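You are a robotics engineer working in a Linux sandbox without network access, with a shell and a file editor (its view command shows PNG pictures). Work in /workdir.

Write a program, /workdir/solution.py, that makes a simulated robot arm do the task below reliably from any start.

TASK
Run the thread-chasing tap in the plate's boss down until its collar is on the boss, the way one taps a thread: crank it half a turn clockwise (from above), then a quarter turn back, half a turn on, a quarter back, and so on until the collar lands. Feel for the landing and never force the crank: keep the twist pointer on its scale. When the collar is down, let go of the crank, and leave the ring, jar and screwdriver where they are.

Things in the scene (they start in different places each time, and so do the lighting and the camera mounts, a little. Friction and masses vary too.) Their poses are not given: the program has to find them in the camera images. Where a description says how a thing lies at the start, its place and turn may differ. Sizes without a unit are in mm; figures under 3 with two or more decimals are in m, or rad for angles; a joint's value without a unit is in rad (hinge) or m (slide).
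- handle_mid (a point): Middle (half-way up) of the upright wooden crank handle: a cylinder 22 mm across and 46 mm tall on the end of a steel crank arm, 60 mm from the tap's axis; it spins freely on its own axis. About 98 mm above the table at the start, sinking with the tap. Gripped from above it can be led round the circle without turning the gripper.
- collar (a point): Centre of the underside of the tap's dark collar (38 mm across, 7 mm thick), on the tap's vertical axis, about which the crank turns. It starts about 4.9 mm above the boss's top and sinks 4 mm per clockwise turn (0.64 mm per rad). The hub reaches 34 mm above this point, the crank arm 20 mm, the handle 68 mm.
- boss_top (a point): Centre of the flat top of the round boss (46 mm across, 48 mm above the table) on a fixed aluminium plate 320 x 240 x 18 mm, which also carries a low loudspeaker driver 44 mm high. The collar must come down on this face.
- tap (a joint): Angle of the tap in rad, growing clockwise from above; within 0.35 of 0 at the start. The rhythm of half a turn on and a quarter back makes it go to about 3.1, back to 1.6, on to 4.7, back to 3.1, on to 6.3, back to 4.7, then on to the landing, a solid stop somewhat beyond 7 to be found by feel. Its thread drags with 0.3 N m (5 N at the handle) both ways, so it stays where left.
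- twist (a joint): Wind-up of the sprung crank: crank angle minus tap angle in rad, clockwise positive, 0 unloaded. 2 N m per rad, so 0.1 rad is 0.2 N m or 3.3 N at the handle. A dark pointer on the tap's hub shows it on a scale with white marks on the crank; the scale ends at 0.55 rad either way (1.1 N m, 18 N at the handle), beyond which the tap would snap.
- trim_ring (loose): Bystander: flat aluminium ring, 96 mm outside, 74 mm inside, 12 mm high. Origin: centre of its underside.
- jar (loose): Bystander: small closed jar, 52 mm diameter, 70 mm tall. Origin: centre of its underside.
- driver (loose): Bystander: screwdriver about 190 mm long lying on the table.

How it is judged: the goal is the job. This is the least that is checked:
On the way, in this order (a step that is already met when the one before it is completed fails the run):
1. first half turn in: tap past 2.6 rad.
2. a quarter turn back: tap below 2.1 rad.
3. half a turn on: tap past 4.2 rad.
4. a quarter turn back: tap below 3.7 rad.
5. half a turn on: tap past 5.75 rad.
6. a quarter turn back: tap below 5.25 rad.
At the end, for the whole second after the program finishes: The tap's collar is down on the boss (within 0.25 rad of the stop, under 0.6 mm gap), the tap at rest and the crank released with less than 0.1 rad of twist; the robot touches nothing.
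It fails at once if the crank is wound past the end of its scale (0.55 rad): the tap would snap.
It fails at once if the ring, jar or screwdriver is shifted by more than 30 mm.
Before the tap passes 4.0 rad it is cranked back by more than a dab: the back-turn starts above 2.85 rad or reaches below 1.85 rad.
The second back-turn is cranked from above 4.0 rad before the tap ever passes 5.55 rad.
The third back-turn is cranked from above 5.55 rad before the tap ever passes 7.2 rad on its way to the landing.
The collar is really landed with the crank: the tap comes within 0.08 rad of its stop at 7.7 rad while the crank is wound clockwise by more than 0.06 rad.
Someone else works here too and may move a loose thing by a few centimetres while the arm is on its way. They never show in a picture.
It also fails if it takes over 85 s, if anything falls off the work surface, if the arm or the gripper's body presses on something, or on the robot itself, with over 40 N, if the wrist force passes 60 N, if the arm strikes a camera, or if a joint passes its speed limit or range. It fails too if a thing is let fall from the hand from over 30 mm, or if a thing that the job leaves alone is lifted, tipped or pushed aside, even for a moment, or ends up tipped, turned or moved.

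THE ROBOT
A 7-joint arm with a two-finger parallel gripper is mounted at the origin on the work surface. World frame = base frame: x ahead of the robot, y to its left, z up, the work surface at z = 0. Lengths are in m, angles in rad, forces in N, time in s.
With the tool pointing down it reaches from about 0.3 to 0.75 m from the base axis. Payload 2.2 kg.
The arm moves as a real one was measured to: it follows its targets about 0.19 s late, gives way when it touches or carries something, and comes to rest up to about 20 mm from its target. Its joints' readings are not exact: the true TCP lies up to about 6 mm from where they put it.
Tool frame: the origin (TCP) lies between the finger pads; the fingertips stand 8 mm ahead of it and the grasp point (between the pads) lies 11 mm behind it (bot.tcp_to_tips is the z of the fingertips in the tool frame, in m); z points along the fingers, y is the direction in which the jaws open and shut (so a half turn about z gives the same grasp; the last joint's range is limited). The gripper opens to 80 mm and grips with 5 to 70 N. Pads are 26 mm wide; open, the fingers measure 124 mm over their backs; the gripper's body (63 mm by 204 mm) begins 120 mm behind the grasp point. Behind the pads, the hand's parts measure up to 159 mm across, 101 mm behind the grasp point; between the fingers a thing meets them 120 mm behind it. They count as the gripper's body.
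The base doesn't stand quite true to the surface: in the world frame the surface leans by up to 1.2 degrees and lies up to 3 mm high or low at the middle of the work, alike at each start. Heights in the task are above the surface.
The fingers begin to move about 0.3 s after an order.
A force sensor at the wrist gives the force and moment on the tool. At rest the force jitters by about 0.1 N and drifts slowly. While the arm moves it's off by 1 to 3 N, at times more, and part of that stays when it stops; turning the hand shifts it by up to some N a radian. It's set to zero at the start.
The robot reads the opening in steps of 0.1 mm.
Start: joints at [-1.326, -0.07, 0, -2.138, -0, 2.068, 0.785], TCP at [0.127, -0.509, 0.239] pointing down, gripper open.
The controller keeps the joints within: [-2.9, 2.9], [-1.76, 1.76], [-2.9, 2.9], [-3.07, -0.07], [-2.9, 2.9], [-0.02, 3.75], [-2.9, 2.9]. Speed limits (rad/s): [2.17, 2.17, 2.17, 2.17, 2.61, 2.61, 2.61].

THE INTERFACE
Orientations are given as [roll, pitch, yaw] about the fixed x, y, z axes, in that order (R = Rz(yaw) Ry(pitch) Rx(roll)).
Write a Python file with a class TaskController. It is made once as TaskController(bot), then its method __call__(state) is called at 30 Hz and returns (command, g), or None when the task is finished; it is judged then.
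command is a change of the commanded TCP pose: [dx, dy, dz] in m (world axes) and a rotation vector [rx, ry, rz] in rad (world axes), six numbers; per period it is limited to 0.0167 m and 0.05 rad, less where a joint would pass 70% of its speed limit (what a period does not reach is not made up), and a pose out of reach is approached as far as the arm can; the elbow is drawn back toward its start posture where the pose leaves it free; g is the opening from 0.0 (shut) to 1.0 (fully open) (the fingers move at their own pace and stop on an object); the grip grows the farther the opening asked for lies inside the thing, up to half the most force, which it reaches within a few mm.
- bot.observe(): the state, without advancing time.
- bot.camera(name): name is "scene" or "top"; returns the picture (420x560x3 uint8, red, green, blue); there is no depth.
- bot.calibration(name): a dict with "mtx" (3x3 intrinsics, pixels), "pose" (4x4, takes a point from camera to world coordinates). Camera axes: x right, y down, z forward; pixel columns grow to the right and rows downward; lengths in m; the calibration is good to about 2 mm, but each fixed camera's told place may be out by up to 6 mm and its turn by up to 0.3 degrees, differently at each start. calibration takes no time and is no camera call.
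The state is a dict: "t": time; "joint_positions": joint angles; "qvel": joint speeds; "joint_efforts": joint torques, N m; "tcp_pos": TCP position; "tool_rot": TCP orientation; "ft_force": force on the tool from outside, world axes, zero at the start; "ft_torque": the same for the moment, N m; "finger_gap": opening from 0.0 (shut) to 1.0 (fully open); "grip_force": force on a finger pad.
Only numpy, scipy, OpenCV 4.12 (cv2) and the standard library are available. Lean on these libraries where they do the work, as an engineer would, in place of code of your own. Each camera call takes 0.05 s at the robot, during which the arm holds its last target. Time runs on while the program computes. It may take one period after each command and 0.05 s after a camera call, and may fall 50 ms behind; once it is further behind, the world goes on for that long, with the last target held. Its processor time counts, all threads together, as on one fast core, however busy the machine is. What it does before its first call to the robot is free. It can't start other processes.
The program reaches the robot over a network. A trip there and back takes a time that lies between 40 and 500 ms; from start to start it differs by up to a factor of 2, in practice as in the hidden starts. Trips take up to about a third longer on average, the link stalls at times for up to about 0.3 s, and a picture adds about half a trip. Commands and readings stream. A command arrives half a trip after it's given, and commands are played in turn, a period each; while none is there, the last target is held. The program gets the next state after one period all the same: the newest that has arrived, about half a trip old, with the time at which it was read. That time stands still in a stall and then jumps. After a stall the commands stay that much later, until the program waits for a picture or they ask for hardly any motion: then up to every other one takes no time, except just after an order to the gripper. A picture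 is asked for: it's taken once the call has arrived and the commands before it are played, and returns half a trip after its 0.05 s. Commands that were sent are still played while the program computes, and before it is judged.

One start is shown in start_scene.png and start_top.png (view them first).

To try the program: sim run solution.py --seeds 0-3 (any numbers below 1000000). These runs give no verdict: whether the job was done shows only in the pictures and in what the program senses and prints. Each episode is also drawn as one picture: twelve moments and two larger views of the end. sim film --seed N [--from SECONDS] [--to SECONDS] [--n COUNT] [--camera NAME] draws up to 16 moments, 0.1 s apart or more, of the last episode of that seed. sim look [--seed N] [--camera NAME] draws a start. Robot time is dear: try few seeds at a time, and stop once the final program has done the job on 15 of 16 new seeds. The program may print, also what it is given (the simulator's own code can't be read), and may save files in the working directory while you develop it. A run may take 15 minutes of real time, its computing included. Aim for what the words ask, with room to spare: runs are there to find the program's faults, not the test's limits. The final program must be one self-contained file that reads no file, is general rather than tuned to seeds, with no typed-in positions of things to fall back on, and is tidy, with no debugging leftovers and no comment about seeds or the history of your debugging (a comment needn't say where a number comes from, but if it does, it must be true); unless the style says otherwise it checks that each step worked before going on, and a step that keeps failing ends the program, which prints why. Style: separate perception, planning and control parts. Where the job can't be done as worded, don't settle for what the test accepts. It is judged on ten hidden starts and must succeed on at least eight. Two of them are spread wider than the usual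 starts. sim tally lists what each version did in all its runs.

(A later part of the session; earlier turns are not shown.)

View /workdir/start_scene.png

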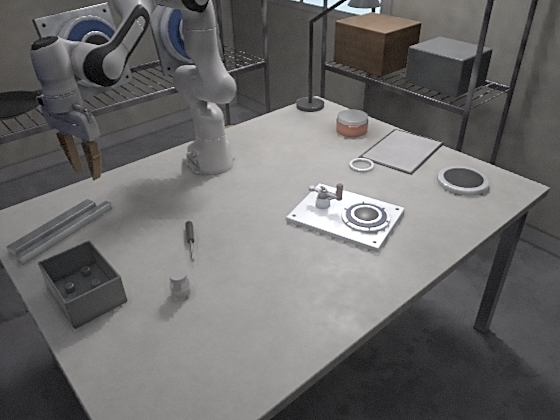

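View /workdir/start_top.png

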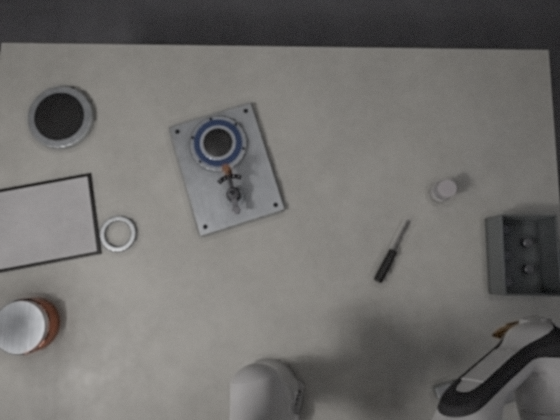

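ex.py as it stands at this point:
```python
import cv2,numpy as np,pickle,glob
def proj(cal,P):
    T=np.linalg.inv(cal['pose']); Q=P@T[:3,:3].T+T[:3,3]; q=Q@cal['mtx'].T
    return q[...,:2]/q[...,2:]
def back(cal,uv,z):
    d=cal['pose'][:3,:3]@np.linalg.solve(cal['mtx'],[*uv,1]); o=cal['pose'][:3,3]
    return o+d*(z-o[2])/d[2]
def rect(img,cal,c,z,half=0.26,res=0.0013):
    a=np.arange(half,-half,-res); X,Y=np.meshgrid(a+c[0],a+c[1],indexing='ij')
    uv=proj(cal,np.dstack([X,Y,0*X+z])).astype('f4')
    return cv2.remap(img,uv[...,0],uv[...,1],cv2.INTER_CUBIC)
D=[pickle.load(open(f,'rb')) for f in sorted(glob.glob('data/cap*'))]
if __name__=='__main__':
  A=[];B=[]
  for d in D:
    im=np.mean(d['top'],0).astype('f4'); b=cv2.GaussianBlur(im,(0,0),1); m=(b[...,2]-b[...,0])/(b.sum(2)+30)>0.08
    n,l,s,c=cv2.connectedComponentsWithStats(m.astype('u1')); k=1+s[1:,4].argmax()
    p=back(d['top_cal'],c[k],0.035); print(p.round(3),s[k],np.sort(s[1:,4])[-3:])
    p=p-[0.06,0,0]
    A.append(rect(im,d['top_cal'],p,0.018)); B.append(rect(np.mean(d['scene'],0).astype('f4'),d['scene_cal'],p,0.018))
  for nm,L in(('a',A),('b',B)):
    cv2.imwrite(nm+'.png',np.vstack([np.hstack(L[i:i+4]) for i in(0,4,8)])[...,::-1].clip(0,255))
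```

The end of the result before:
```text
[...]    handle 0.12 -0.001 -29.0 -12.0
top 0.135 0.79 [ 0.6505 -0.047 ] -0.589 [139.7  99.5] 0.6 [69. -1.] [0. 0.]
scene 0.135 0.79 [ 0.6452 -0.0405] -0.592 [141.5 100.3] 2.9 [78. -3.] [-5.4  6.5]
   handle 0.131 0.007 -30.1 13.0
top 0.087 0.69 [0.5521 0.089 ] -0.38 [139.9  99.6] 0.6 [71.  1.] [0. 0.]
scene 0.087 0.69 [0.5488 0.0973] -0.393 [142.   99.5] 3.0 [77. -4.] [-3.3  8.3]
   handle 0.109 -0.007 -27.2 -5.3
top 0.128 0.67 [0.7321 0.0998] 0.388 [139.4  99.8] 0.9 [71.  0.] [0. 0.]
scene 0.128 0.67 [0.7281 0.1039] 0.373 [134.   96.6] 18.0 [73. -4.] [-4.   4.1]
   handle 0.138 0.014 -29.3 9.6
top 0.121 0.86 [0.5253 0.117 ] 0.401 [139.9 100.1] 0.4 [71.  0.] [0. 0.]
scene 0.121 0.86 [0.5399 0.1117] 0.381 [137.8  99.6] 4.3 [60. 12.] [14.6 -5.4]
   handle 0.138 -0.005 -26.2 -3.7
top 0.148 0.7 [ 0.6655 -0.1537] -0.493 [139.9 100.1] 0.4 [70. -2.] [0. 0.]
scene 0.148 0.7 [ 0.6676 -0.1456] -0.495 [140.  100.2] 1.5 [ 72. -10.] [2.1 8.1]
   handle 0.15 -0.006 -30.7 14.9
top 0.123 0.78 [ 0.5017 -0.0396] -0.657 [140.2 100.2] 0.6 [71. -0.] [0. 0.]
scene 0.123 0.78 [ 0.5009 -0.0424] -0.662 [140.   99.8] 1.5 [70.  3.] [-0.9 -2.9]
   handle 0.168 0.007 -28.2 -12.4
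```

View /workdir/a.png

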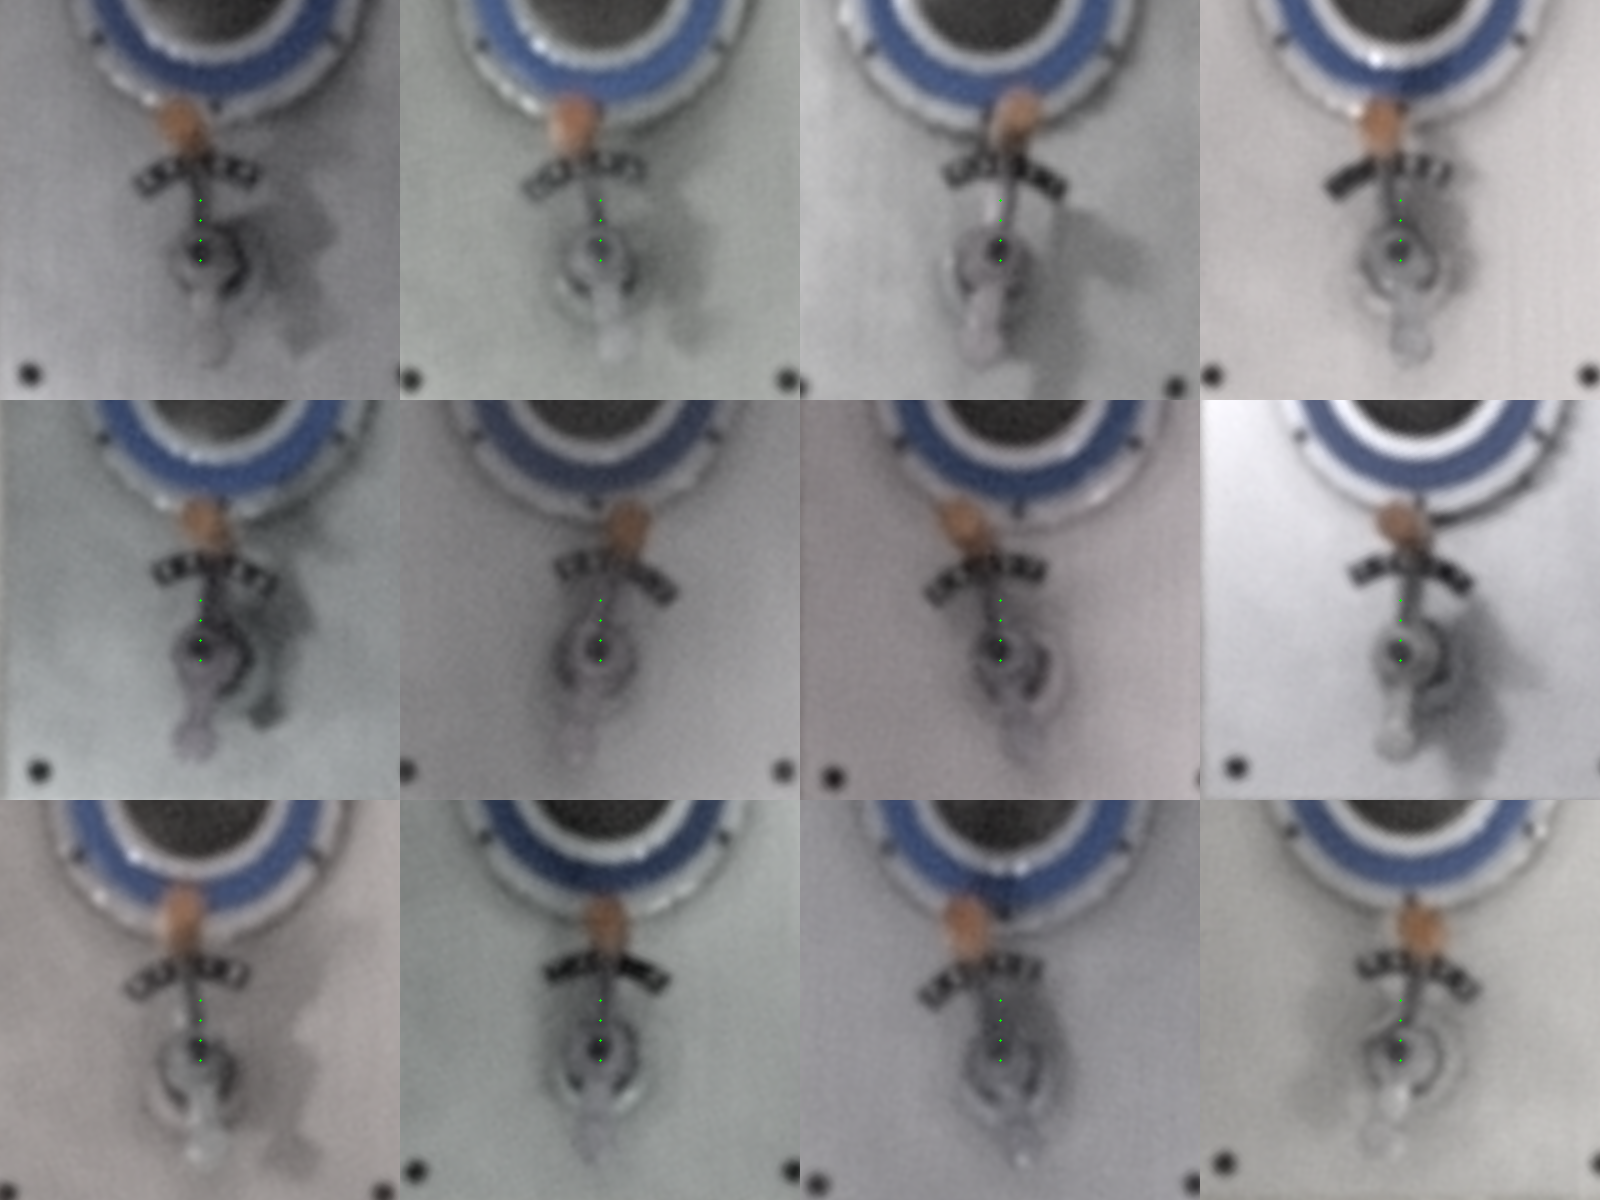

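```bash
cd /workdir; cat > percep.py <<'E'
"""Run a thread-chasing tap down onto its boss with a sprung hand crank.

Perception finds the plate and the crank handle in the top camera's picture,
planning lays out the grasps and the strokes, and control carries them out,
correcting the camera's estimate by touch and feeling for the landing.
"""
from collections import deque
from dataclasses import dataclass

import cv2
import numpy as np
from scipy.optimize import least_squares
from scipy.spatial.transform import Rotation

DT = 1 / 30

# The workpiece (m, rad, N). The plate frame has its origin at the plate's
# centre and its x axis toward the loudspeaker, which is also the tap's zero.
PLATE_TOP = 0.018
PLATE_HOLES = np.array([[0.14, 0.10], [0.14, -0.10], [-0.14, -0.10], [-0.14, 0.10]])
SPEAKER_ON_PLATE = np.array([0.070, 0.0])
SPEAKER_RING_HEIGHT = 0.035
TAP_ON_PLATE = np.array([-0.085, 0.0])
CRANK_RADIUS = 0.060
HANDLE_DIAMETER = 0.022
HANDLE_TOP = 0.121
SINK_PER_RAD = 0.004 / (2 * np.pi)
TWIST_PER_NEWTON = CRANK_RADIUS / 2.0
THREAD_DRAG = 5.0

MAX_OPENING = 0.080


class StepFailed(Exception):
    """A step of the job did not work; the message says why."""


def unit(angle):
    """Horizontal unit vector(s) at the given heading(s)."""
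    return np.stack([np.cos(angle), np.sin(angle)], axis=-1)


def turned(points, angle):
    """Planar points turned anticlockwise about the origin."""
    c, s = np.cos(angle), np.sin(angle)
    return points @ np.array([[c, s], [-s, c]])


def wrap(angle):
    return (angle + np.pi) % (2 * np.pi) - np.pi


# --------------------------------------------------------------------------
# Perception
# --------------------------------------------------------------------------

@dataclass
class Sighting:
    axis: np.ndarray      # tap's axis, world xy
    zero_heading: float   # world heading of the crank at tap angle 0
    tap_angle: float      # clockwise from that heading


class View:
    """A calibrated picture that is sampled at points on horizontal planes."""

    def __init__(self, picture, calibration):
        self.rgb = picture.astype(np.float32)
        self.projection = calibration["mtx"] @ np.linalg.inv(calibration["pose"])[:3]
        red, _, blue = cv2.split(self.rgb)
        total = self.rgb.sum(axis=2) + 30
        self.redness = (red - blue) / total
        brightness = np.log(total)
        self.dark_spots = (cv2.GaussianBlur(brightness, (0, 0), 3.0)
                           - cv2.GaussianBlur(brightness, (0, 0), 1.2))

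    def sample(self, channel, xy, height):
        """Values of an image channel at an (m, n, 2) array of world points."""
        p = self.projection
        homography = np.column_stack([p[:, 0], p[:, 1], p[:, 2] * height + p[:, 3]])
        pixels = cv2.perspectiveTransform(xy.astype(np.float32), homography)
        return cv2.remap(channel, pixels, None, cv2.INTER_CUBIC)


def square_grid(half_width, step):
    ticks = np.arange(-half_width, half_width + step / 2, step)
    return np.dstack(np.meshgrid(ticks, ticks, indexing="ij"))


def find_speaker(view):
    """Centre of the loudspeaker's blue ring, searched over the arm's reach."""
    step = 0.004
    area = square_grid(0.9, step)
    radius = np.linalg.norm(square_grid(0.088, step), axis=2)
    ring = (radius > 0.052) & (radius < 0.066)
    beside = (radius < 0.040) | ((radius > 0.074) & (radius < 0.090))
    kernel = ring / ring.sum() - beside / beside.sum()
    score = cv2.filter2D(-view.sample(view.redness, area, SPEAKER_RING_HEIGHT), -1, kernel)
    if score.max() < 0.04:
        raise StepFailed("the plate's loudspeaker is not in the picture")
    return area.reshape(-1, 2)[score.argmax()]


def find_plate(view, speaker):
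    """Centre and heading of the plate, from its four dark corner holes."""
    headings = np.arange(-np.pi, np.pi, 0.02)
    patterns = np.array([turned(PLATE_HOLES - SPEAKER_ON_PLATE, h) for h in headings])
    shifts = square_grid(0.009, 0.003).reshape(-1, 1, 1, 2)
    candidates = (speaker + shifts + patterns).reshape(-1, 4, 2)
    darkness = view.sample(view.dark_spots, candidates, PLATE_TOP)
    best = (darkness.min(axis=1) + darkness.mean(axis=1)).argmax()

    holes = []
    for guess in candidates[best]:
        patch = guess + square_grid(0.007, 0.0005)
        spot = view.sample(view.dark_spots, patch, PLATE_TOP)
        if spot.max() < 0.08:
            raise StepFailed("a corner hole of the plate is not visible")
        holes.append(patch[spot > 0.6 * spot.max()].mean(axis=0))
    centre = np.mean(holes, axis=0)
    heading = np.angle(np.vdot(PLATE_HOLES @ [1, 1j], (holes - centre) @ [1, 1j]))
    if np.abs(centre + turned(PLATE_HOLES, heading) - holes).max() > 0.005:
        raise StepFailed("the dark spots found do not match the plate's holes")
    return centre, heading


def find_handle(view, axis):
    """Centre of the wooden handle, the reddest thing on the crank's circle."""
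    patch = axis + square_grid(0.085, 0.001)
    redness = view.sample(view.redness, patch, HANDLE_TOP - 0.008)
    redness = cv2.GaussianBlur(redness - np.median(redness), (0, 0), 2.0)
    redness[np.abs(np.linalg.norm(patch - axis, axis=2) - CRANK_RADIUS) > 0.022] = 0
    if redness.max() < 0.04:
        raise StepFailed("the crank handle is not visible")
    _, labels = cv2.connectedComponents((redness > 0.5 * redness.max()).astype(np.uint8))
    handle = patch[labels == labels.flat[redness.argmax()]].mean(axis=0)
    if abs(np.linalg.norm(handle - axis) - CRANK_RADIUS) > 0.010:
        raise StepFailed("the handle found is not on the crank's circle")
    return handle


def sight_tap(picture, calibration):
    view = View(picture, calibration)
    centre, heading = find_plate(view, find_speaker(view))
    axis = centre + turned(TAP_ON_PLATE, heading)
    dx, dy = find_handle(view, axis) - axis
    return Sighting(axis, heading, wrap(heading - np.arctan2(dy, dx)))

E
cat > t1.py <<'E'
from ex import D
from percep import *
import time
for d in D:
    t=time.time(); a=[sight_tap(i,d['top_cal']) for i in d['top']]; print(a[0],np.round(a[1].tap_angle,3),time.time()-t)
E
python3 t1.py
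cp percep.py exp1.py; cat >> exp1.py <<'E'
import pickle
class TaskController:
    def __init__(s,bot):
        s.bot=bot; s.gen=None; s.log=[]; s.tag=''; s.g=1.
    def __call__(s,st):
        s.st=st
        if s.gen is None:
            s.p=st['tcp_pos'].copy(); s.yaw=st['tool_rot'][2]; s.gen=s.run()
        r=next(s.gen,None)
        s.log.append(dict(st,tag=s.tag,cmd=s.p.copy(),yaw=s.yaw,g=s.g))
        if r is None: pickle.dump((s.S,s.log),open('/workdir/data/exp1.pkl','wb'))
        return r
    def to(s,p,yaw=None):
        yaw=s.yaw if yaw is None else yaw
        c=np.r_[p-s.p,0,0,yaw-s.yaw]; s.p=np.array(p); s.yaw=yaw
        return c,s.g
    def move(s,p,T,yaw=None):
        p0,y0=s.p.copy(),s.yaw; yaw=y0 if yaw is None else yaw; n=int(T/DT)
        for i in range(1,n+1):
            u=.5-.5*np.cos(np.pi*i/n); yield s.to(p0+(p-p0)*u,y0+(yaw-y0)*u)
    def wait(s,T):
        for i in range(int(T/DT)): yield s.to(s.p)
    def servo(s,p,T):
        for i in range(int(T/DT)): yield s.to(s.p+(p-s.st['tcp_pos'])*1.2*DT)
    def run(s):
        S=s.S=sight_tap(s.bot.camera('top'),s.bot.calibration('top')); print(S)
        th=S.zero_heading-S.tap_angle; h=S.axis+.06*unit(th)
        s.tag='go'; yield from s.move(np.r_[h,.17],4.5,th+np.pi/2); yield from s.wait(1)
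        s.tag='servo'; yield from s.servo(np.r_[h,.15],2.5)
        s.tag='down'; yield from s.move(s.p+[0,0,-.038],1); yield from s.wait(.5);  yield from s.servo(np.r_[h,.112],1.5)
        s.tag='close'; s.g=0; yield from s.wait(2)
        h=s.st['tcp_pos'][:2].copy()
        s.tag='push'; p=s.p.copy(); r=np.r_[unit(th),0]
        yield from s.move(p+.01*r,1); yield from s.move(p-.01*r,2); yield from s.move(p,1)
        s.tag='open'; s.g=.8; yield from s.wait(1)
        s.tag='turn'; yield from s.move(s.p,1.8,th); yield from s.servo(np.r_[h,.106],2)
        s.tag='close2'; s.g=0; yield from s.wait(2)
        c=s.p[:2]-.06*unit(th); z=s.p[2]; a=0
        for goal in(3.4,1.4):
            s.tag=f'crank{goal}'
            while abs(a-goal)>1e-6:
                a+=np.clip(goal-a,-.5*DT,.5*DT)
                yield s.to(np.r_[c+.06*unit(th-a),z-a*SINK_PER_RAD])
                if np.linalg.norm(s.st['ft_force'])>25: return
            yield from s.wait(1)
        s.tag='open'; s.g=.8; yield from s.wait(1.5)
E
sim run exp1.py --seeds 0
```

```text
Sighting(axis=array([0.53439384, 0.0465954 ]), zero_heading=np.float64(-0.5706599020694488), tap_angle=np.float64(-0.07560635719425024)) -0.077 0.0574948787689209
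Sighting(axis=array([0.48896679, 0.11371315]), zero_heading=np.float64(0.6286200809353382), tap_angle=np.float64(-0.21884997602548628)) -0.218 0.05231833457946777
Sighting(axis=array([ 0.6235986, -0.1155927]), zero_heading=np.float64(0.11715909733841039), tap_angle=np.float64(0.11347354831667555)) 0.111 0.05139946937561035
Sighting(axis=array([ 0.44946015, -0.14469933]), zero_heading=np.float64(-0.6794217055611226), tap_angle=np.float64(-0.15739077247157374)) -0.157 0.0515131950378418
Sighting(axis=array([0.51716431, 0.16476148]), zero_heading=np.float64(-0.30392087187568145), tap_angle=np.float64(0.13817065310956833)) 0.138 0.051548004150390625
Sighting(axis=array([ 0.45723734, -0.11516558]), zero_heading=np.float64(-0.17116119817197292), tap_angle=np.float64(0.2113103277273689)) 0.21 0.05231356620788574
Sighting(axis=array([5.79997907e-01, 4.30742558e-04]), zero_heading=np.float64(-0.5899976652526968), tap_angle=np.float64(-0.22458845563787078)) -0.222 0.05189633369445801
Sighting(axis=array([0.47317658, 0.12065201]), zero_heading=np.float64(-0.3809303100825061), tap_angle=np.float64(0.10154367161277378)) 0.101 0.05211925506591797
Sighting(axis=array([0.65334983, 0.06756905]), zero_heading=np.float64(0.3878886837094093), tap_angle=np.float64(-0.17554127404766007)) -0.174 0.0496373176574707
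Sighting(axis=array([0.44697694, 0.08384246]), zero_heading=np.float64(0.4014967026585829), tap_angle=np.float64(0.06725703857763232)) 0.065 0.05044078826904297
Sighting(axis=array([ 0.59050914, -0.11336262]), zero_heading=np.float64(-0.4934777972973666), tap_angle=np.float64(-0.2690655321570903)) -0.268 0.05238628387451172
Sighting(axis=array([0.43456549, 0.01240039]), zero_heading=np.float64(-0.6575635424518951), tap_angle=np.float64(0.22263565976682775)) 0.224 0.05130743980407715
seed 0: ran (39.69 s)
  peaks (forces smoothed over 0.04 s; joint_speed as a share of its limit): {'wrist_N': 13.78, 'joint_speed': 0.52}
  printed:
    Sighting(axis=array([ 0.44946015, -0.14469933]), zero_heading=np.float64(-0.6794217055611226), tap_angle=np.float64(-0.15739077247157374))
seed 0 drawn, picture: /workdir/pics/film_13_0.png
1 run
```

View /workdir/pics/film_13_0.png

```bash
cd /workdir; cat > an1.py <<'E'
from exp1 import *
np.set_printoptions(precision=1,suppress=True,linewidth=200,floatmode='fixed',sign=' ')
S,L=pickle.load(open('data/exp1.pkl','rb'))
for l in L[::9]:
    d=l['tcp_pos'][:2]-S.axis; th=np.arctan2(d[1],d[0]); F=l['ft_force']; e=l['cmd']-l['tcp_pos']
    Rm=Rotation.from_euler('xyz',l['tool_rot']); er=(Rm*Rotation.from_euler('xyz',[np.pi,0,l['yaw']]).inv()).as_rotvec()
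    f=lambda v:' '.join(f'{x:6.1f}' for x in v)
    print(f"{l['t']:5.2f} {l['tag']:8s} a {wrap(S.zero_heading-th-1)+1:5.2f} r {np.linalg.norm(d)*1e3:5.1f} z {l['tcp_pos'][2]*1e3:5.1f} |e",f(np.r_[turned(e[:2],-th)*[1,-1],e[2]]*1e3),'|F',f(np.r_[turned(F[:2],-th)*[1,-1],F[2]]),'|rot',f(np.degrees(er)),f"|{l['finger_gap']*80:5.1f} {l['grip_force']:4.1f}",'|M',f(l['ft_torque']*10))
print(np.unique(np.round(np.diff([l['t'] for l in L]),3),return_counts=True))
E
python3 an1.py
```

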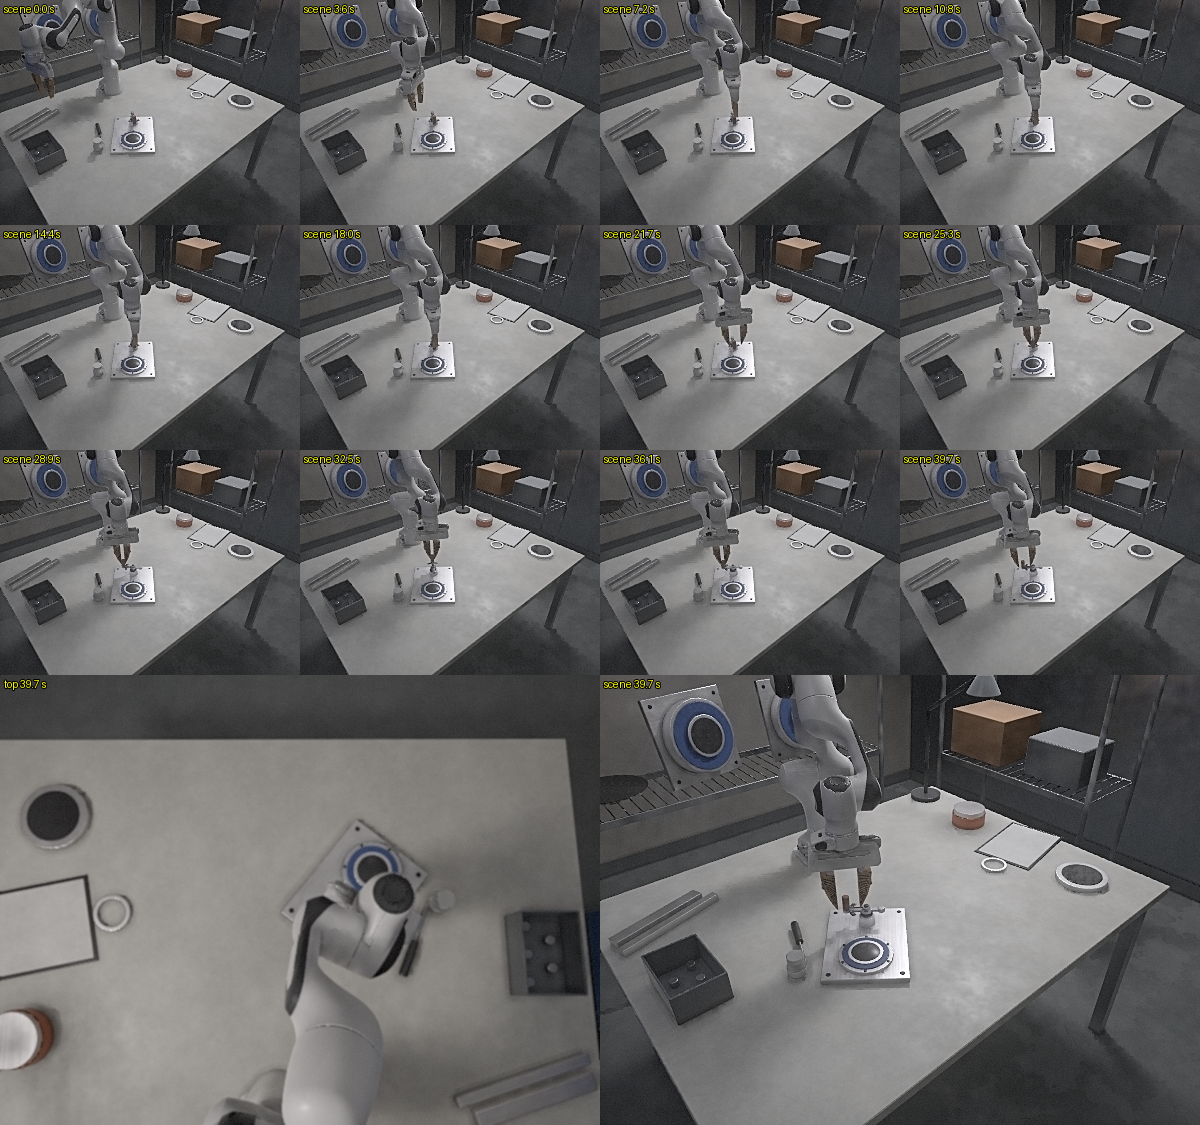

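```text
Traceback (most recent call last):
  File "/workdir/an1.py", line 3, in <module>
    S,L=pickle.load(open('data/exp1.pkl','rb'))
        ~~~~~~~~~~~^^^^^^^^^^^^^^^^^^^^^^^^^^^^
ModuleNotFoundError: No module named 'program'
```

```bash
cd /workdir; sed -i 's/^from exp1 import \*/from exp1 import *\nimport sys,exp1; sys.modules["program"]=exp1/' an1.py; python3 an1.py
```

```text
 0.00 go       a  1.62 r 486.6 z 237.2 |e   -0.1   -0.0   -0.0 |F    0.0   -0.0    0.0 |rot    0.2    0.0   -0.0 | 79.9  0.0 |M   -0.0   -0.0   -0.1
 0.44 go       a  1.62 r 486.6 z 237.2 |e   -6.7   -0.8   -0.9 |F    0.2    0.1    0.0 |rot    0.2    0.1   -1.8 | 79.9  0.0 |M   -0.2   -0.0    0.0
 0.73 go       a  1.61 r 483.6 z 236.9 |e  -21.0   -1.1   -3.0 |F    0.7    0.4   -0.2 |rot    0.2    0.1   -5.6 | 79.9  0.0 |M   -0.2    0.4   -0.2
 1.03 go       a  1.60 r 467.7 z 231.9 |e  -32.1    0.2   -1.6 |F   -0.2    0.5    0.6 |rot    0.8    0.4   -8.5 | 79.9  0.0 |M   -0.5    0.2    0.1
 1.33 go       a  1.59 r 440.7 z 227.4 |e  -40.8   -1.3   -1.9 |F    1.1    1.6   -0.4 |rot    1.4    0.8  -10.9 | 79.9  0.0 |M   -0.6    0.3    0.2
 1.63 go       a  1.58 r 405.1 z 223.8 |e  -47.9   -3.2   -4.1 |F    0.6    0.6    1.1 |rot    1.3    1.1  -12.9 | 79.9  0.0 |M   -0.7    0.6   -0.2
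 1.94 go       a  1.56 r 361.5 z 217.9 |e  -52.1   -5.0   -4.7 |F    0.3   -0.1   -0.4 |rot    1.0    1.5  -14.0 | 79.9  0.0 |M   -0.6    0.6   -0.0
 2.23 go       a  1.54 r 314.4 z 211.8 |e  -55.5   -7.3   -5.5 |F    1.1    1.8    0.3 |rot    0.8    1.5  -15.3 | 79.9  0.0 |M   -0.9    0.9    0.2
 2.53 go       a  1.50 r 263.1 z 205.1 |e  -55.2   -9.8   -5.8 |F    3.6    3.3    0.3 |rot    0.6    1.5  -15.6 | 79.9  0.0 |M   -1.0    0.9    0.2
 2.83 go       a  1.45 r 211.7 z 199.8 |e  -52.7  -13.9   -7.3 |F    1.3    1.6   -0.2 |rot    0.3    1.4  -15.2 | 79.9  0.0 |M   -1.0    1.0    0.2
 3.13 go       a  1.39 r 162.7 z 196.4 |e  -47.9  -19.7  -10.3 |F    2.8    1.6    0.0 |rot   -0.1    1.2  -14.3 | 79.9  0.0 |M   -1.3    1.1    0.3
 3.43 go       a  1.30 r 118.1 z 187.0 |e  -39.9  -26.7   -6.5 |F    2.9    2.1    0.7 |rot   -0.2    1.0  -12.8 | 79.9  0.0 |M   -1.5    1.4    0.3
 3.73 go       a  1.10 r  80.9 z 181.5 |e  -26.5  -30.8   -5.6 |F    2.9    2.1   -0.1 |rot    0.1    0.8  -10.8 | 79.9  0.0 |M   -1.9    1.0    0.3
 4.03 go       a  0.73 r  55.9 z 176.9 |e   -7.4  -30.0   -4.3 |F    1.8    3.4    0.4 |rot    0.6    0.7   -8.4 | 79.9  0.0 |M   -2.0    1.2    0.3
 4.33 go       a  0.25 r  47.5 z 173.1 |e    8.0  -19.5   -2.5 |F    0.6    4.1   -0.3 |rot    0.7    0.7   -5.6 | 79.9  0.0 |M   -2.5    1.0    0.5
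 4.63 go       a -0.09 r  48.8 z 170.7 |e   11.1   -3.8   -0.7 |F   -0.1    3.5   -0.4 |rot    0.8    0.7   -2.5 | 79.9  0.0 |M   -2.6    1.0    0.7
 4.93 go       a -0.19 r  51.0 z 169.7 |e    9.0    2.1    0.3 |F   -0.6    3.5   -0.3 |rot    0.8    0.7   -1.1 | 79.9  0.0 |M   -2.6    0.9    0.4
 5.24 go       a -0.18 r  51.4 z 169.7 |e    8.6    1.3    0.3 |F   -0.6    4.2   -0.1 |rot    0.8    0.7   -1.0 | 79.9  0.0 |M   -2.8    1.0    0.3
 5.53 go       a -0.18 r  51.4 z 169.7 |e    8.6    1.4    0.3 |F   -0.5    4.1   -0.3 |rot    0.8    0.7   -1.0 | 79.9  0.0 |M   -2.9    1.0    0.5
 5.83 servo    a -0.18 r  51.4 z 169.7 |e   11.0    1.7   -5.2 |F   -0.5    4.1   -0.2 |rot    0.8    0.7   -1.0 | 79.9  0.0 |M   -2.8    1.0    0.3
 6.13 servo    a -0.17 r  52.9 z 165.8 |e   12.4    1.8   -7.8 |F   -0.8    4.1   -0.3 |rot    0.8    0.7   -1.0 | 79.9  0.0 |M   -2.8    1.0    0.4
 6.43 servo    a -0.16 r  55.7 z 158.2 |e   11.6    1.4   -4.4 |F   -0.7    4.1   -0.3 |rot    0.8    0.8   -1.0 | 79.9  0.0 |M   -3.1    1.2    0.6
 6.73 servo    a -0.16 r  57.9 z 153.9 |e   10.4    1.4   -2.0 |F   -0.4    3.8   -0.1 |rot    0.9    0.8   -1.0 | 79.9  0.0 |M   -2.8    1.0    0.5
 7.03 servo    a -0.16 r  59.1 z 152.0 |e    9.7    1.4   -1.1 |F   -0.4    4.0   -0.3 |rot    0.9    0.8   -1.0 | 79.9  0.0 |M   -2.6    1.0    0.4
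 7.33 servo    a -0.16 r  59.7 z 151.1 |e    9.3    1.3   -0.7 |F   -0.5    3.8   -0.4 |rot    0.8    0.8   -1.0 | 79.9  0.0 |M   -2.7    1.1    0.5
 7.63 servo    a -0.16 r  59.9 z 150.6 |e    9.2    1.2   -0.5 |F   -0.3    3.7   -0.3 |rot    0.8    0.8   -1.0 | 79.9  0.0 |M   -2.7    0.9    0.3
 7.94 servo    a -0.16 r  60.0 z 150.3 |e    9.1    1.0   -0.3 |F   -0.3    3.4   -0.2 |rot    0.8    0.8   -1.0 | 79.9  0.0 |M   -2.7    0.9    0.3
 8.23 down     a -0.15 r  60.1 z 150.2 |e    9.0    1.0   -1.9 |F   -0.1    3.5   -0.1 |rot    0.8    0.8   -1.0 | 79.9  0.0 |M   -2.7    0.9    0.3
 8.53 down     a -0.16 r  60.6 z 149.2 |e    8.5    1.1  -14.3 |F   -0.5    3.4   -0.1 |rot    0.8    0.8   -1.0 | 79.9  0.0 |M   -2.7    1.1    0.3
 8.83 down     a -0.17 r  63.6 z 138.6 |e    5.5    1.8  -20.4 |F   -0.8    3.8   -0.4 |rot    0.8    0.7   -1.0 | 79.9  0.0 |M   -2.7    1.0    0.3
 9.13 down     a -0.18 r  66.2 z 121.0 |e    2.8    2.5   -9.1 |F   -0.2    4.0    0.1 |rot    0.9    0.8   -1.0 | 79.9  0.0 |M   -2.8    1.0    0.3
 9.43 down     a -0.18 r  66.5 z 112.9 |e    2.5    2.6   -1.0 |F   -0.4    3.8   -0.3 |rot    1.0    0.9   -1.0 | 79.9  0.0 |M   -2.8    1.0    0.5
 9.73 down     a -0.18 r  66.6 z 112.9 |e    1.4    2.8   -1.1 |F   -0.4    3.9   -0.4 |rot    0.9    0.9   -1.0 | 79.9  0.0 |M   -2.9    0.8    0.4
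10.03 down     a -0.18 r  66.6 z 112.8 |e   -1.0    3.1   -1.4 |F   -0.4    3.8   -0.3 |rot    0.9    0.9   -1.0 | 79.9  0.0 |M   -2.8    0.8    0.6
10.33 down     a -0.17 r  65.5 z 111.5 |e   -2.0    3.1   -0.1 |F   -0.1    3.9   -0.3 |rot    0.9    1.0   -1.0 | 79.9  0.0 |M   -2.7    0.8    0.4
10.64 down     a -0.17 r  64.1 z 109.8 |e   -2.3    3.1    2.1 |F   -0.1    4.1   -0.1 |rot    0.9    1.1   -1.0 | 79.9  0.0 |M   -2.8    0.8    0.2
10.93 down     a -0.16 r  63.2 z 109.0 |e   -2.7    3.1    3.9 |F   -0.3    3.9   -0.1 |rot    0.9    1.2   -1.0 | 79.9  0.0 |M   -2.9    1.0    0.4
11.23 close    a -0.16 r  62.8 z 108.7 |e   -2.9    3.1    4.9 |F   -0.6    3.7   -0.3 |rot    0.9    1.2   -1.0 | 79.9  0.0 |M   -2.7    0.9    0.5
11.53 close    a -0.16 r  62.4 z 109.3 |e   -2.5    3.0    4.3 |F   -0.6    4.0   -0.1 |rot    0.9    1.2   -1.0 | 79.9  0.0 |M   -2.6    0.9    0.5
11.83 close    a -0.16 r  62.2 z 109.4 |e   -2.3    2.9    4.1 |F   -0.5    3.9   -0.3 |rot    0.9    1.2   -0.9 | 57.7  0.0 |M   -2.9    0.8    0.5
12.14 close    a -0.16 r  62.2 z 109.4 |e   -2.3    2.9    4.1 |F   -0.8    3.8   -0.2 |rot    0.9    1.2   -0.9 | 27.1  0.4 |M   -1.8    2.5    0.4
12.44 close    a -0.16 r  59.6 z 109.2 |e    0.3    2.9    4.3 |F   -1.6    3.6   -0.8 |rot    0.9    1.3   -0.9 | 18.9 35.0 |M   -2.4    1.0    0.3
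12.73 close    a -0.16 r  59.6 z 109.2 |e    0.3    2.8    4.4 |F   -1.3    3.6   -0.8 |rot    0.9    1.3   -0.9 | 18.9 35.0 |M   -2.3    1.0    0.4
13.04 close    a -0.16 r  59.6 z 109.2 |e    0.3    2.7    4.4 |F   -1.2    3.5   -0.6 |rot    0.9    1.3   -0.9 | 18.9 35.0 |M   -2.0    1.2    0.5
13.33 push     a -0.16 r  59.6 z 109.2 |e    1.6    2.7    4.4 |F   -1.2    3.5   -0.8 |rot    0.8    1.3   -0.9 | 18.9 35.0 |M   -2.0    1.1    0.7
13.63 push     a -0.15 r  59.7 z 109.2 |e    5.8    2.6    4.4 |F   -1.3    3.5   -0.7 |rot    0.8    1.3   -0.9 | 18.9 35.0 |M   -1.8    1.6    0.2
13.93 push     a -0.15 r  59.7 z 109.2 |e    9.5    2.2    4.4 |F   -1.7    3.3   -0.6 |rot    0.8    1.3   -0.9 | 18.9 35.0 |M   -0.8    2.0    0.5
14.23 push     a -0.14 r  59.8 z 109.2 |e    9.9    1.9    4.4 |F   -2.0    3.3   -0.8 |rot    0.8    1.3   -0.9 | 18.9 35.0 |M    0.4    2.7    0.5
14.53 push     a -0.14 r  59.8 z 109.2 |e    7.9    1.9    4.4 |F   -1.9    3.2   -0.7 |rot    0.8    1.3   -0.9 | 18.9 35.0 |M    0.1    2.6    0.3
14.83 push     a -0.15 r  59.8 z 109.2 |e    4.2    2.1    4.4 |F   -1.9    3.5   -1.0 |rot    0.8    1.3   -0.8 | 18.9 35.0 |M   -0.4    2.0    0.4
15.13 push     a -0.15 r  59.7 z 109.2 |e   -0.3    2.4    4.4 |F   -1.6    3.6   -0.8 |rot    0.8    1.3   -0.8 | 18.9 35.0 |M   -1.4    1.6    0.5
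15.44 push     a -0.16 r  59.6 z 109.1 |e   -4.7    2.7    4.4 |F   -1.0    3.9   -0.2 |rot    0.8    1.3   -0.8 | 18.9 35.0 |M   -2.5    0.7    0.5
15.73 push     a -0.16 r  59.2 z 109.3 |e   -7.7    2.8    4.2 |F    0.8    3.4   -0.6 |rot    0.7    1.1   -0.7 | 18.9 35.0 |M   -4.3   -2.5    0.2
16.03 push     a -0.16 r  58.8 z 109.5 |e   -8.8    2.8    4.1 |F    1.7    3.6   -1.1 |rot    0.6    0.7   -0.7 | 18.9 35.0 |M   -6.1   -5.3    0.4
16.33 push     a -0.16 r  58.6 z 109.5 |e   -7.4    2.8    4.0 |F    1.9    3.7   -1.3 |rot    0.5    0.6   -0.7 | 18.9 35.0 |M   -6.4   -6.3    0.3
16.63 push     a -0.16 r  58.6 z 109.5 |e   -3.1    2.7    4.0 |F    1.9    3.6   -1.4 |rot    0.5    0.6   -0.7 | 18.9 35.0 |M   -6.2   -6.2    0.3
16.93 push     a -0.15 r  58.6 z 109.5 |e    0.6    2.4    4.0 |F    1.9    3.5   -1.6 |rot    0.5    0.6   -0.8 | 18.9 35.0 |M   -5.5   -5.6    0.5
17.23 open     a -0.15 r  58.7 z 109.5 |e    1.2    2.1    4.0 |F    1.5    3.5   -1.4 |rot    0.5    0.6   -0.8 | 18.9 35.0 |M   -4.7   -4.7    0.6
17.53 open     a -0.15 r  58.7 z 109.5 |e    1.2    2.0    4.0 |F    1.5    3.4   -1.9 |rot    0.5    0.6   -0.8 | 18.9 35.0 |M   -4.4   -4.7    0.4
17.83 open     a -0.14 r  58.8 z 109.6 |e    1.2    1.9    3.9 |F   -0.7    3.8   -0.3 |rot    0.5    0.6   -0.8 | 41.1  0.0 |M   -2.7    1.1    0.2
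18.13 turn     a -0.14 r  58.8 z 109.6 |e    1.1    1.8    3.9 |F   -0.5    3.8   -0.0 |rot    0.5    0.6   -0.8 | 63.6  0.0 |M   -2.7    1.0    0.2
18.43 turn     a -0.14 r  58.8 z 109.6 |e    1.1    1.7    3.9 |F   -0.5    3.9   -0.0 |rot    0.6    0.5    6.6 | 64.0  0.0 |M   -2.7    1.1    0.3
18.73 turn     a -0.10 r  59.4 z 109.6 |e    0.6   -0.7    4.0 |F   -0.6    3.8   -0.0 |rot    0.6    0.5   18.7 | 64.0  0.0 |M   -2.4    1.0    0.6
19.04 turn     a -0.11 r  59.2 z 109.6 |e    0.7   -0.2    4.0 |F   -1.0    4.1    0.0 |rot    0.5    0.5   24.6 | 64.0  0.0 |M   -2.2    1.1    0.3
19.33 turn     a -0.10 r  59.3 z 109.6 |e    0.7   -0.4    3.9 |F   -1.5    3.8   -1.3 |rot    0.4    0.6   25.0 | 64.0  0.0 |M   -1.5    1.4    0.3
19.63 turn     a -0.10 r  59.4 z 109.6 |e    0.6   -0.8    3.9 |F   -2.4    1.5    0.0 |rot    0.3    0.7   18.6 | 64.0  0.0 |M   -0.8    1.2    0.1
19.93 turn     a -0.09 r  59.5 z 109.6 |e    0.5   -1.3    3.7 |F   -1.5    1.7   -0.1 |rot    0.1    0.7    7.5 | 64.0  0.0 |M   -0.3    0.9   -0.1
20.24 turn     a -0.09 r  59.5 z 109.6 |e    0.4   -3.0    2.4 |F   -1.5    1.4   -0.1 |rot    0.1    0.7    1.7 | 64.0  0.0 |M   -0.4    0.7    0.1
20.53 turn     a -0.09 r  59.6 z 109.6 |e    0.4   -4.4    1.1 |F   -1.0    1.1   -0.2 |rot    0.1    0.7    1.2 | 64.0  0.0 |M   -0.5    0.6    0.0
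20.83 turn     a -0.09 r  59.5 z 109.6 |e    0.4   -5.8   -0.2 |F   -1.1    1.3    0.1 |rot    0.1    0.7    1.1 | 64.0  0.0 |M   -0.3    0.6    0.0
21.13 turn     a -0.12 r  59.2 z 109.6 |e    1.0   -5.4   -1.5 |F   -1.4    1.0   -0.1 |rot    0.1    0.7    1.1 | 64.0  0.0 |M   -0.6    0.7    0.1
21.43 turn     a -0.15 r  58.8 z 109.6 |e    1.8   -4.1   -2.8 |F   -1.5    0.9    0.1 |rot    0.1    0.7    1.1 | 64.0  0.0 |M   -0.2    0.6    0.1
21.74 turn     a -0.16 r  58.2 z 108.6 |e    2.8   -3.2   -3.0 |F   -1.5    0.8   -0.2 |rot    0.2    0.8    1.1 | 64.0  0.0 |M   -0.3    0.6    0.1
22.03 close2   a -0.17 r  57.6 z 107.4 |e    3.8   -2.8   -2.2 |F   -1.6    0.9    0.1 |rot    0.2    0.9    1.1 | 64.0  0.0 |M   -0.3    0.6    0.2
22.33 close2   a -0.17 r  57.3 z 106.8 |e    4.1   -2.5   -1.6 |F   -1.5    0.8   -0.0 |rot    0.2    1.0    1.2 | 64.0  0.0 |M   -0.6    0.5    0.2
22.64 close2   a -0.18 r  57.2 z 106.8 |e    4.2   -2.0   -1.6 |F   -1.6    1.0   -0.1 |rot    0.2    1.0    1.2 | 37.7  0.0 |M   -0.4    0.5    0.1
22.93 close2   a -0.13 r  57.7 z 106.6 |e    3.5   -5.3   -1.4 |F   -3.0    3.0    0.6 |rot    0.2    1.0    0.8 | 18.9 35.0 |M   -5.0    7.4    0.3
23.23 close2   a -0.13 r  57.7 z 106.6 |e    3.5   -5.3   -1.3 |F   -2.3    3.3    0.8 |rot    0.3    1.0    0.8 | 18.9 35.0 |M   -4.8    6.9    0.3
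23.53 close2   a -0.13 r  57.7 z 106.6 |e    3.5   -5.2   -1.3 |F   -2.4    3.2    0.7 |rot    0.3    1.0    0.8 | 18.9 35.0 |M   -5.4    7.1    0.2
23.83 close2   a -0.13 r  57.7 z 106.6 |e    3.5   -5.2   -1.3 |F   -2.2    3.4    0.8 |rot    0.3    1.0    0.8 | 18.9 35.0 |M   -5.3    7.0    0.3
24.06 crank3.4 a -0.13 r  57.7 z 106.6 |e    3.3    1.8   -1.4 |F   -2.2    3.4    0.7 |rot    0.3    1.0    0.8 | 18.9 35.0 |M   -5.5    7.0    0.2
24.43 crank3.4 a -0.10 r  58.0 z 106.5 |e    1.8    9.2   -1.5 |F   -2.6    2.8    1.0 |rot    0.3    1.0    0.7 | 18.9 35.0 |M   -2.1    7.9    0.1
24.73 crank3.4 a -0.05 r  58.5 z 106.3 |e   -0.4   14.9   -1.4 |F   -4.5    1.7    2.8 |rot    0.3    1.0    0.3 | 18.9 35.0 |M    3.9    7.7    0.2
25.03 crank3.4 a  0.01 r  59.1 z 106.1 |e   -3.1   19.9   -1.3 |F   -4.4   -0.6    4.2 |rot    0.3    1.0   -0.1 | 18.9 35.0 |M   10.7    6.1   -0.0
25.33 crank3.4 a  0.08 r  58.9 z 106.4 |e   -5.1   24.0   -1.7 |F   -3.3   -2.3    2.9 |rot    0.3    1.1   -0.4 | 18.9 34.9 |M   12.5   -3.2   -0.0
25.63 crank3.4 a  0.15 r  59.0 z 106.6 |e   -7.8   28.0   -1.9 |F   -2.2   -3.5    2.8 |rot    0.2    0.8   -0.4 | 18.9 34.9 |M   13.4   -8.1   -0.2
25.93 crank3.4 a  0.28 r  59.4 z 106.7 |e   -9.4   29.2   -2.1 |F   -1.2   -3.5    2.6 |rot    0.2    0.5   -0.4 | 18.9 34.9 |M   10.4  -10.4   -0.1
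26.23 crank3.4 a  0.41 r  59.8 z 106.8 |e  -11.0   30.5   -2.3 |F   -0.2   -3.3    1.7 |rot    0.1    0.1   -0.4 | 18.9 34.9 |M    6.4  -12.6    0.0
26.53 crank3.4 a  0.53 r  60.1 z 106.9 |e  -12.7   31.8   -2.5 |F    0.8   -3.9    1.1 |rot   -0.0   -0.2   -0.5 | 18.9 34.9 |M    1.4  -14.4    0.0
26.83 crank3.4 a  0.66 r  60.5 z 107.0 |e  -14.2   32.9   -2.7 |F    2.5   -3.0    0.7 |rot   -0.1   -0.5   -0.7 | 18.9 34.9 |M   -4.7  -15.4   -0.0
27.13 crank3.4 a  0.79 r  60.9 z 107.1 |e  -15.7   34.0   -2.9 |F    4.0   -4.2    0.5 |rot   -0.2   -0.7   -0.8 | 18.9 35.0 |M  -11.4  -15.1   -0.3
27.43 crank3.4 a  0.94 r  61.4 z 107.1 |e  -16.8   34.5   -3.0 |F    5.3   -4.2    0.8 |rot   -0.4   -0.7   -0.9 | 18.9 35.0 |M  -16.5  -13.4   -0.3
27.73 crank3.4 a  1.10 r  62.0 z 107.1 |e  -17.5   34.5   -3.1 |F    6.6   -4.1    0.2 |rot   -0.5   -0.6   -1.0 | 18.9 35.0 |M  -21.6  -10.4   -0.3
28.03 crank3.4 a  1.26 r  62.6 z 107.1 |e  -17.9   34.3   -3.2 |F    7.1   -4.4    1.3 |rot   -0.6   -0.4   -0.9 | 18.9 35.0 |M  -25.9   -5.9   -0.5
28.33 crank3.4 a  1.43 r  63.3 z 107.0 |e  -18.1   33.9   -3.2 |F    7.3   -4.2    1.7 |rot   -0.6   -0.1   -0.8 | 18.9 35.0 |M  -26.9   -1.8   -0.2
28.42 crank3.4 a  1.48 r  63.5 z 107.0 |e  -22.2   38.8   -3.2 |F    8.1   -3.9    2.1 |rot   -0.5   -0.0   -0.8 | 18.9 35.0 |M  -27.0   -0.4   -0.2
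28.93 crank3.4 a  1.76 r  64.1 z 106.7 |e  -18.3   33.8   -3.1 |F    8.7   -4.7    3.3 |rot   -0.4    0.3   -0.1 | 19.0 35.0 |M  -28.9    8.9   -0.1
29.23 crank3.4 a  1.91 r  64.3 z 106.6 |e  -18.4   34.4   -3.1 |F    9.6   -5.3    3.4 |rot   -0.4    0.5    0.4 | 19.0 35.0 |M  -27.1   13.3    0.0
29.53 crank3.4 a  2.06 r  64.1 z 106.4 |e  -18.2   35.0   -3.0 |F    9.9   -3.7    4.6 |rot   -0.4    0.6    0.5 | 19.0 35.0 |M  -25.2   18.7    0.2
29.84 crank3.4 a  2.22 r  63.8 z 106.3 |e  -17.3   34.9   -2.9 |F   10.8   -4.7    6.9 |rot   -0.5    0.7    0.5 | 18.9 35.0 |M  -22.2   24.8    0.2
30.13 crank3.4 a  2.38 r  63.4 z 106.0 |e  -16.1   34.8   -2.8 |F   11.7   -4.9    8.8 |rot   -0.6    0.8    0.6 | 18.9 35.0 |M  -17.3   29.0    0.2
30.43 crank3.4 a  2.57 r  62.9 z 105.8 |e  -14.1   33.5   -2.6 |F   10.3   -6.2    8.5 |rot   -0.6    1.1    0.8 | 18.9 35.0 |M  -11.6   30.2    0.3
30.73 crank3.4 a  2.75 r  62.4 z 105.5 |e  -11.5   31.2   -2.4 |F    9.6   -5.3    7.0 |rot   -0.7    1.3    1.0 | 18.9 35.0 |M   -7.3   26.0    0.2
31.04 crank3.4 a  2.91 r  62.9 z 105.0 |e   -7.8   23.0   -2.0 |F    1.3   -6.2    0.2 |rot   -0.7    1.3    1.0 | 18.9 34.9 |M  -13.5    6.6    0.3
31.33 crank3.4 a  2.99 r  62.6 z 104.9 |e   -5.7   18.2   -1.8 |F    1.2   -5.9    1.1 |rot   -0.7    1.3    1.1 | 18.9 34.9 |M  -12.4    7.7    0.3
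31.63 crank3.4 a  3.00 r  62.6 z 104.8 |e   -5.5   17.6   -1.8 |F    1.1   -6.1    0.8 |rot   -0.7    1.3    1.1 | 18.9 34.9 |M  -12.8    7.8    0.4
31.93 crank1.4 a  3.01 r  62.6 z 104.8 |e   -4.2   10.1   -1.7 |F    0.8   -6.2    0.6 |rot   -0.7    1.3    1.1 | 18.9 34.9 |M  -13.3    7.0    0.2
32.23 crank1.4 a  3.02 r  62.5 z 104.8 |e   -3.8    0.8   -1.5 |F    1.1   -5.9    1.0 |rot   -0.7    1.3    1.1 | 18.9 34.9 |M  -12.5    7.5    0.4
32.53 crank1.4 a  2.98 r  61.9 z 104.9 |e   -3.9   -6.0   -1.5 |F    7.5   -4.3    7.9 |rot   -0.6    1.2    0.7 | 18.9 35.0 |M    1.1   21.8    0.0
32.83 crank1.4 a  2.92 r  61.9 z 105.0 |e   -5.2  -11.4   -1.6 |F    8.7   -2.6    8.4 |rot   -0.5    1.2    0.1 | 18.9 35.0 |M    6.5   22.0    0.1
33.13 crank1.4 a  2.85 r  62.1 z 105.1 |e   -7.0  -15.9   -1.6 |F    8.7    0.5    8.0 |rot   -0.4    1.2   -0.4 | 18.9 35.0 |M   12.3   20.3    0.0
33.43 crank1.4 a  2.78 r  62.2 z 105.2 |e   -9.0  -20.3   -1.6 |F    9.3    2.5    9.0 |rot   -0.3    1.1   -0.3 | 18.9 35.0 |M   17.7   20.3   -0.0
33.73 crank1.4 a  2.71 r  62.5 z 105.2 |e  -11.6  -25.0   -1.5 |F    9.8    4.8    9.2 |rot   -0.1    1.1   -0.1 | 18.9 35.0 |M   22.6   20.3    0.1
34.03 crank1.4 a  2.63 r  63.1 z 105.2 |e  -14.5  -28.9   -1.4 |F    8.4    5.3    9.6 |rot    0.1    1.1   -0.0 | 18.9 35.0 |M   22.2   18.0    0.1
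34.33 crank1.4 a  2.50 r  63.8 z 105.5 |e  -16.1  -30.2   -1.6 |F    5.3    5.5    3.8 |rot    0.2    1.0   -0.1 | 18.9 34.9 |M   17.6   11.9    0.0
34.63 crank1.4 a  2.36 r  64.0 z 105.8 |e  -17.0  -31.1   -1.8 |F    7.1    6.0    5.5 |rot    0.2    0.9   -0.2 | 18.9 35.0 |M   15.7   18.7    0.3
34.93 crank1.4 a  2.20 r  64.3 z 106.0 |e  -17.3  -31.3   -1.9 |F    7.8    6.2    5.7 |rot    0.2    0.8   -0.4 | 18.9 35.0 |M   11.5   24.1    0.3
35.24 crank1.4 a  2.04 r  64.5 z 106.2 |e  -17.4  -31.3   -2.0 |F    8.4    5.8    6.8 |rot    0.3    0.9   -0.6 | 18.9 35.0 |M    6.7   27.0    0.4
35.53 crank1.4 a  1.88 r  64.5 z 106.4 |e  -17.2  -31.4   -2.1 |F    8.8    5.8    6.4 |rot    0.2    0.9   -0.7 | 18.9 35.0 |M    1.6   28.6    0.4
35.83 crank1.4 a  1.71 r  64.4 z 106.5 |e  -14.5  -27.3   -2.2 |F    8.1    7.1    5.5 |rot    0.1    0.8   -0.9 | 18.9 35.0 |M   -3.1   28.6    0.4
36.13 crank1.4 a  1.53 r  64.2 z 106.6 |e  -10.2  -18.0   -2.3 |F    8.0    6.9    5.1 |rot   -0.0    0.6   -1.0 | 18.9 35.0 |M   -6.8   26.6    0.3
36.43 crank1.4 a  1.42 r  64.0 z 106.6 |e   -8.4  -11.9   -2.3 |F    6.7    6.6    4.8 |rot   -0.2    0.5   -1.0 | 18.9 35.0 |M   -7.3   24.0    0.4
36.73 open     a  1.41 r  64.1 z 106.6 |e   -8.3  -11.5   -2.3 |F    6.1    6.9    4.8 |rot   -0.2    0.5   -1.0 | 18.9 35.0 |M   -6.4   23.8    0.3
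37.03 open     a  1.41 r  64.1 z 106.6 |e   -8.3  -11.5   -2.3 |F    6.0    6.6    4.6 |rot   -0.2    0.5   -1.0 | 18.9 35.0 |M   -5.6   23.2    0.3
37.33 open     a  1.41 r  64.1 z 106.6 |e   -8.4  -11.5   -2.3 |F    5.8    6.8    4.8 |rot   -0.2    0.5   -1.0 | 18.9 35.0 |M   -5.1   22.6    0.2
37.63 open     a  1.34 r  58.5 z 105.9 |e   -2.1   -7.5   -1.5 |F    1.2    1.3   -0.4 |rot   -0.2    0.5   -0.3 | 41.9  0.0 |M   -0.1    0.6    0.3
37.93 open     a  1.31 r  57.6 z 104.5 |e   -1.0   -6.0   -0.1 |F    1.2    1.6    0.1 |rot   -0.2    0.6   -0.2 | 63.7  0.0 |M   -0.4    0.9    0.2
38.23 open     a  1.31 r  57.6 z 104.6 |e   -1.0   -5.9   -0.2 |F    1.2    1.5    0.0 |rot   -0.2    0.6   -0.2 | 64.0  0.0 |M   -0.5    0.7    0.2
(array([ 0.0,  0.0,  0.0,  0.0,  0.0,  0.0,  0.1,  0.1,  0.2,  0.2,  0.2,  0.2,  0.3]), array([  25,    1,    3,  124,  859,  124,    1,    1,    1,    1,    1,    1,    1]))
```

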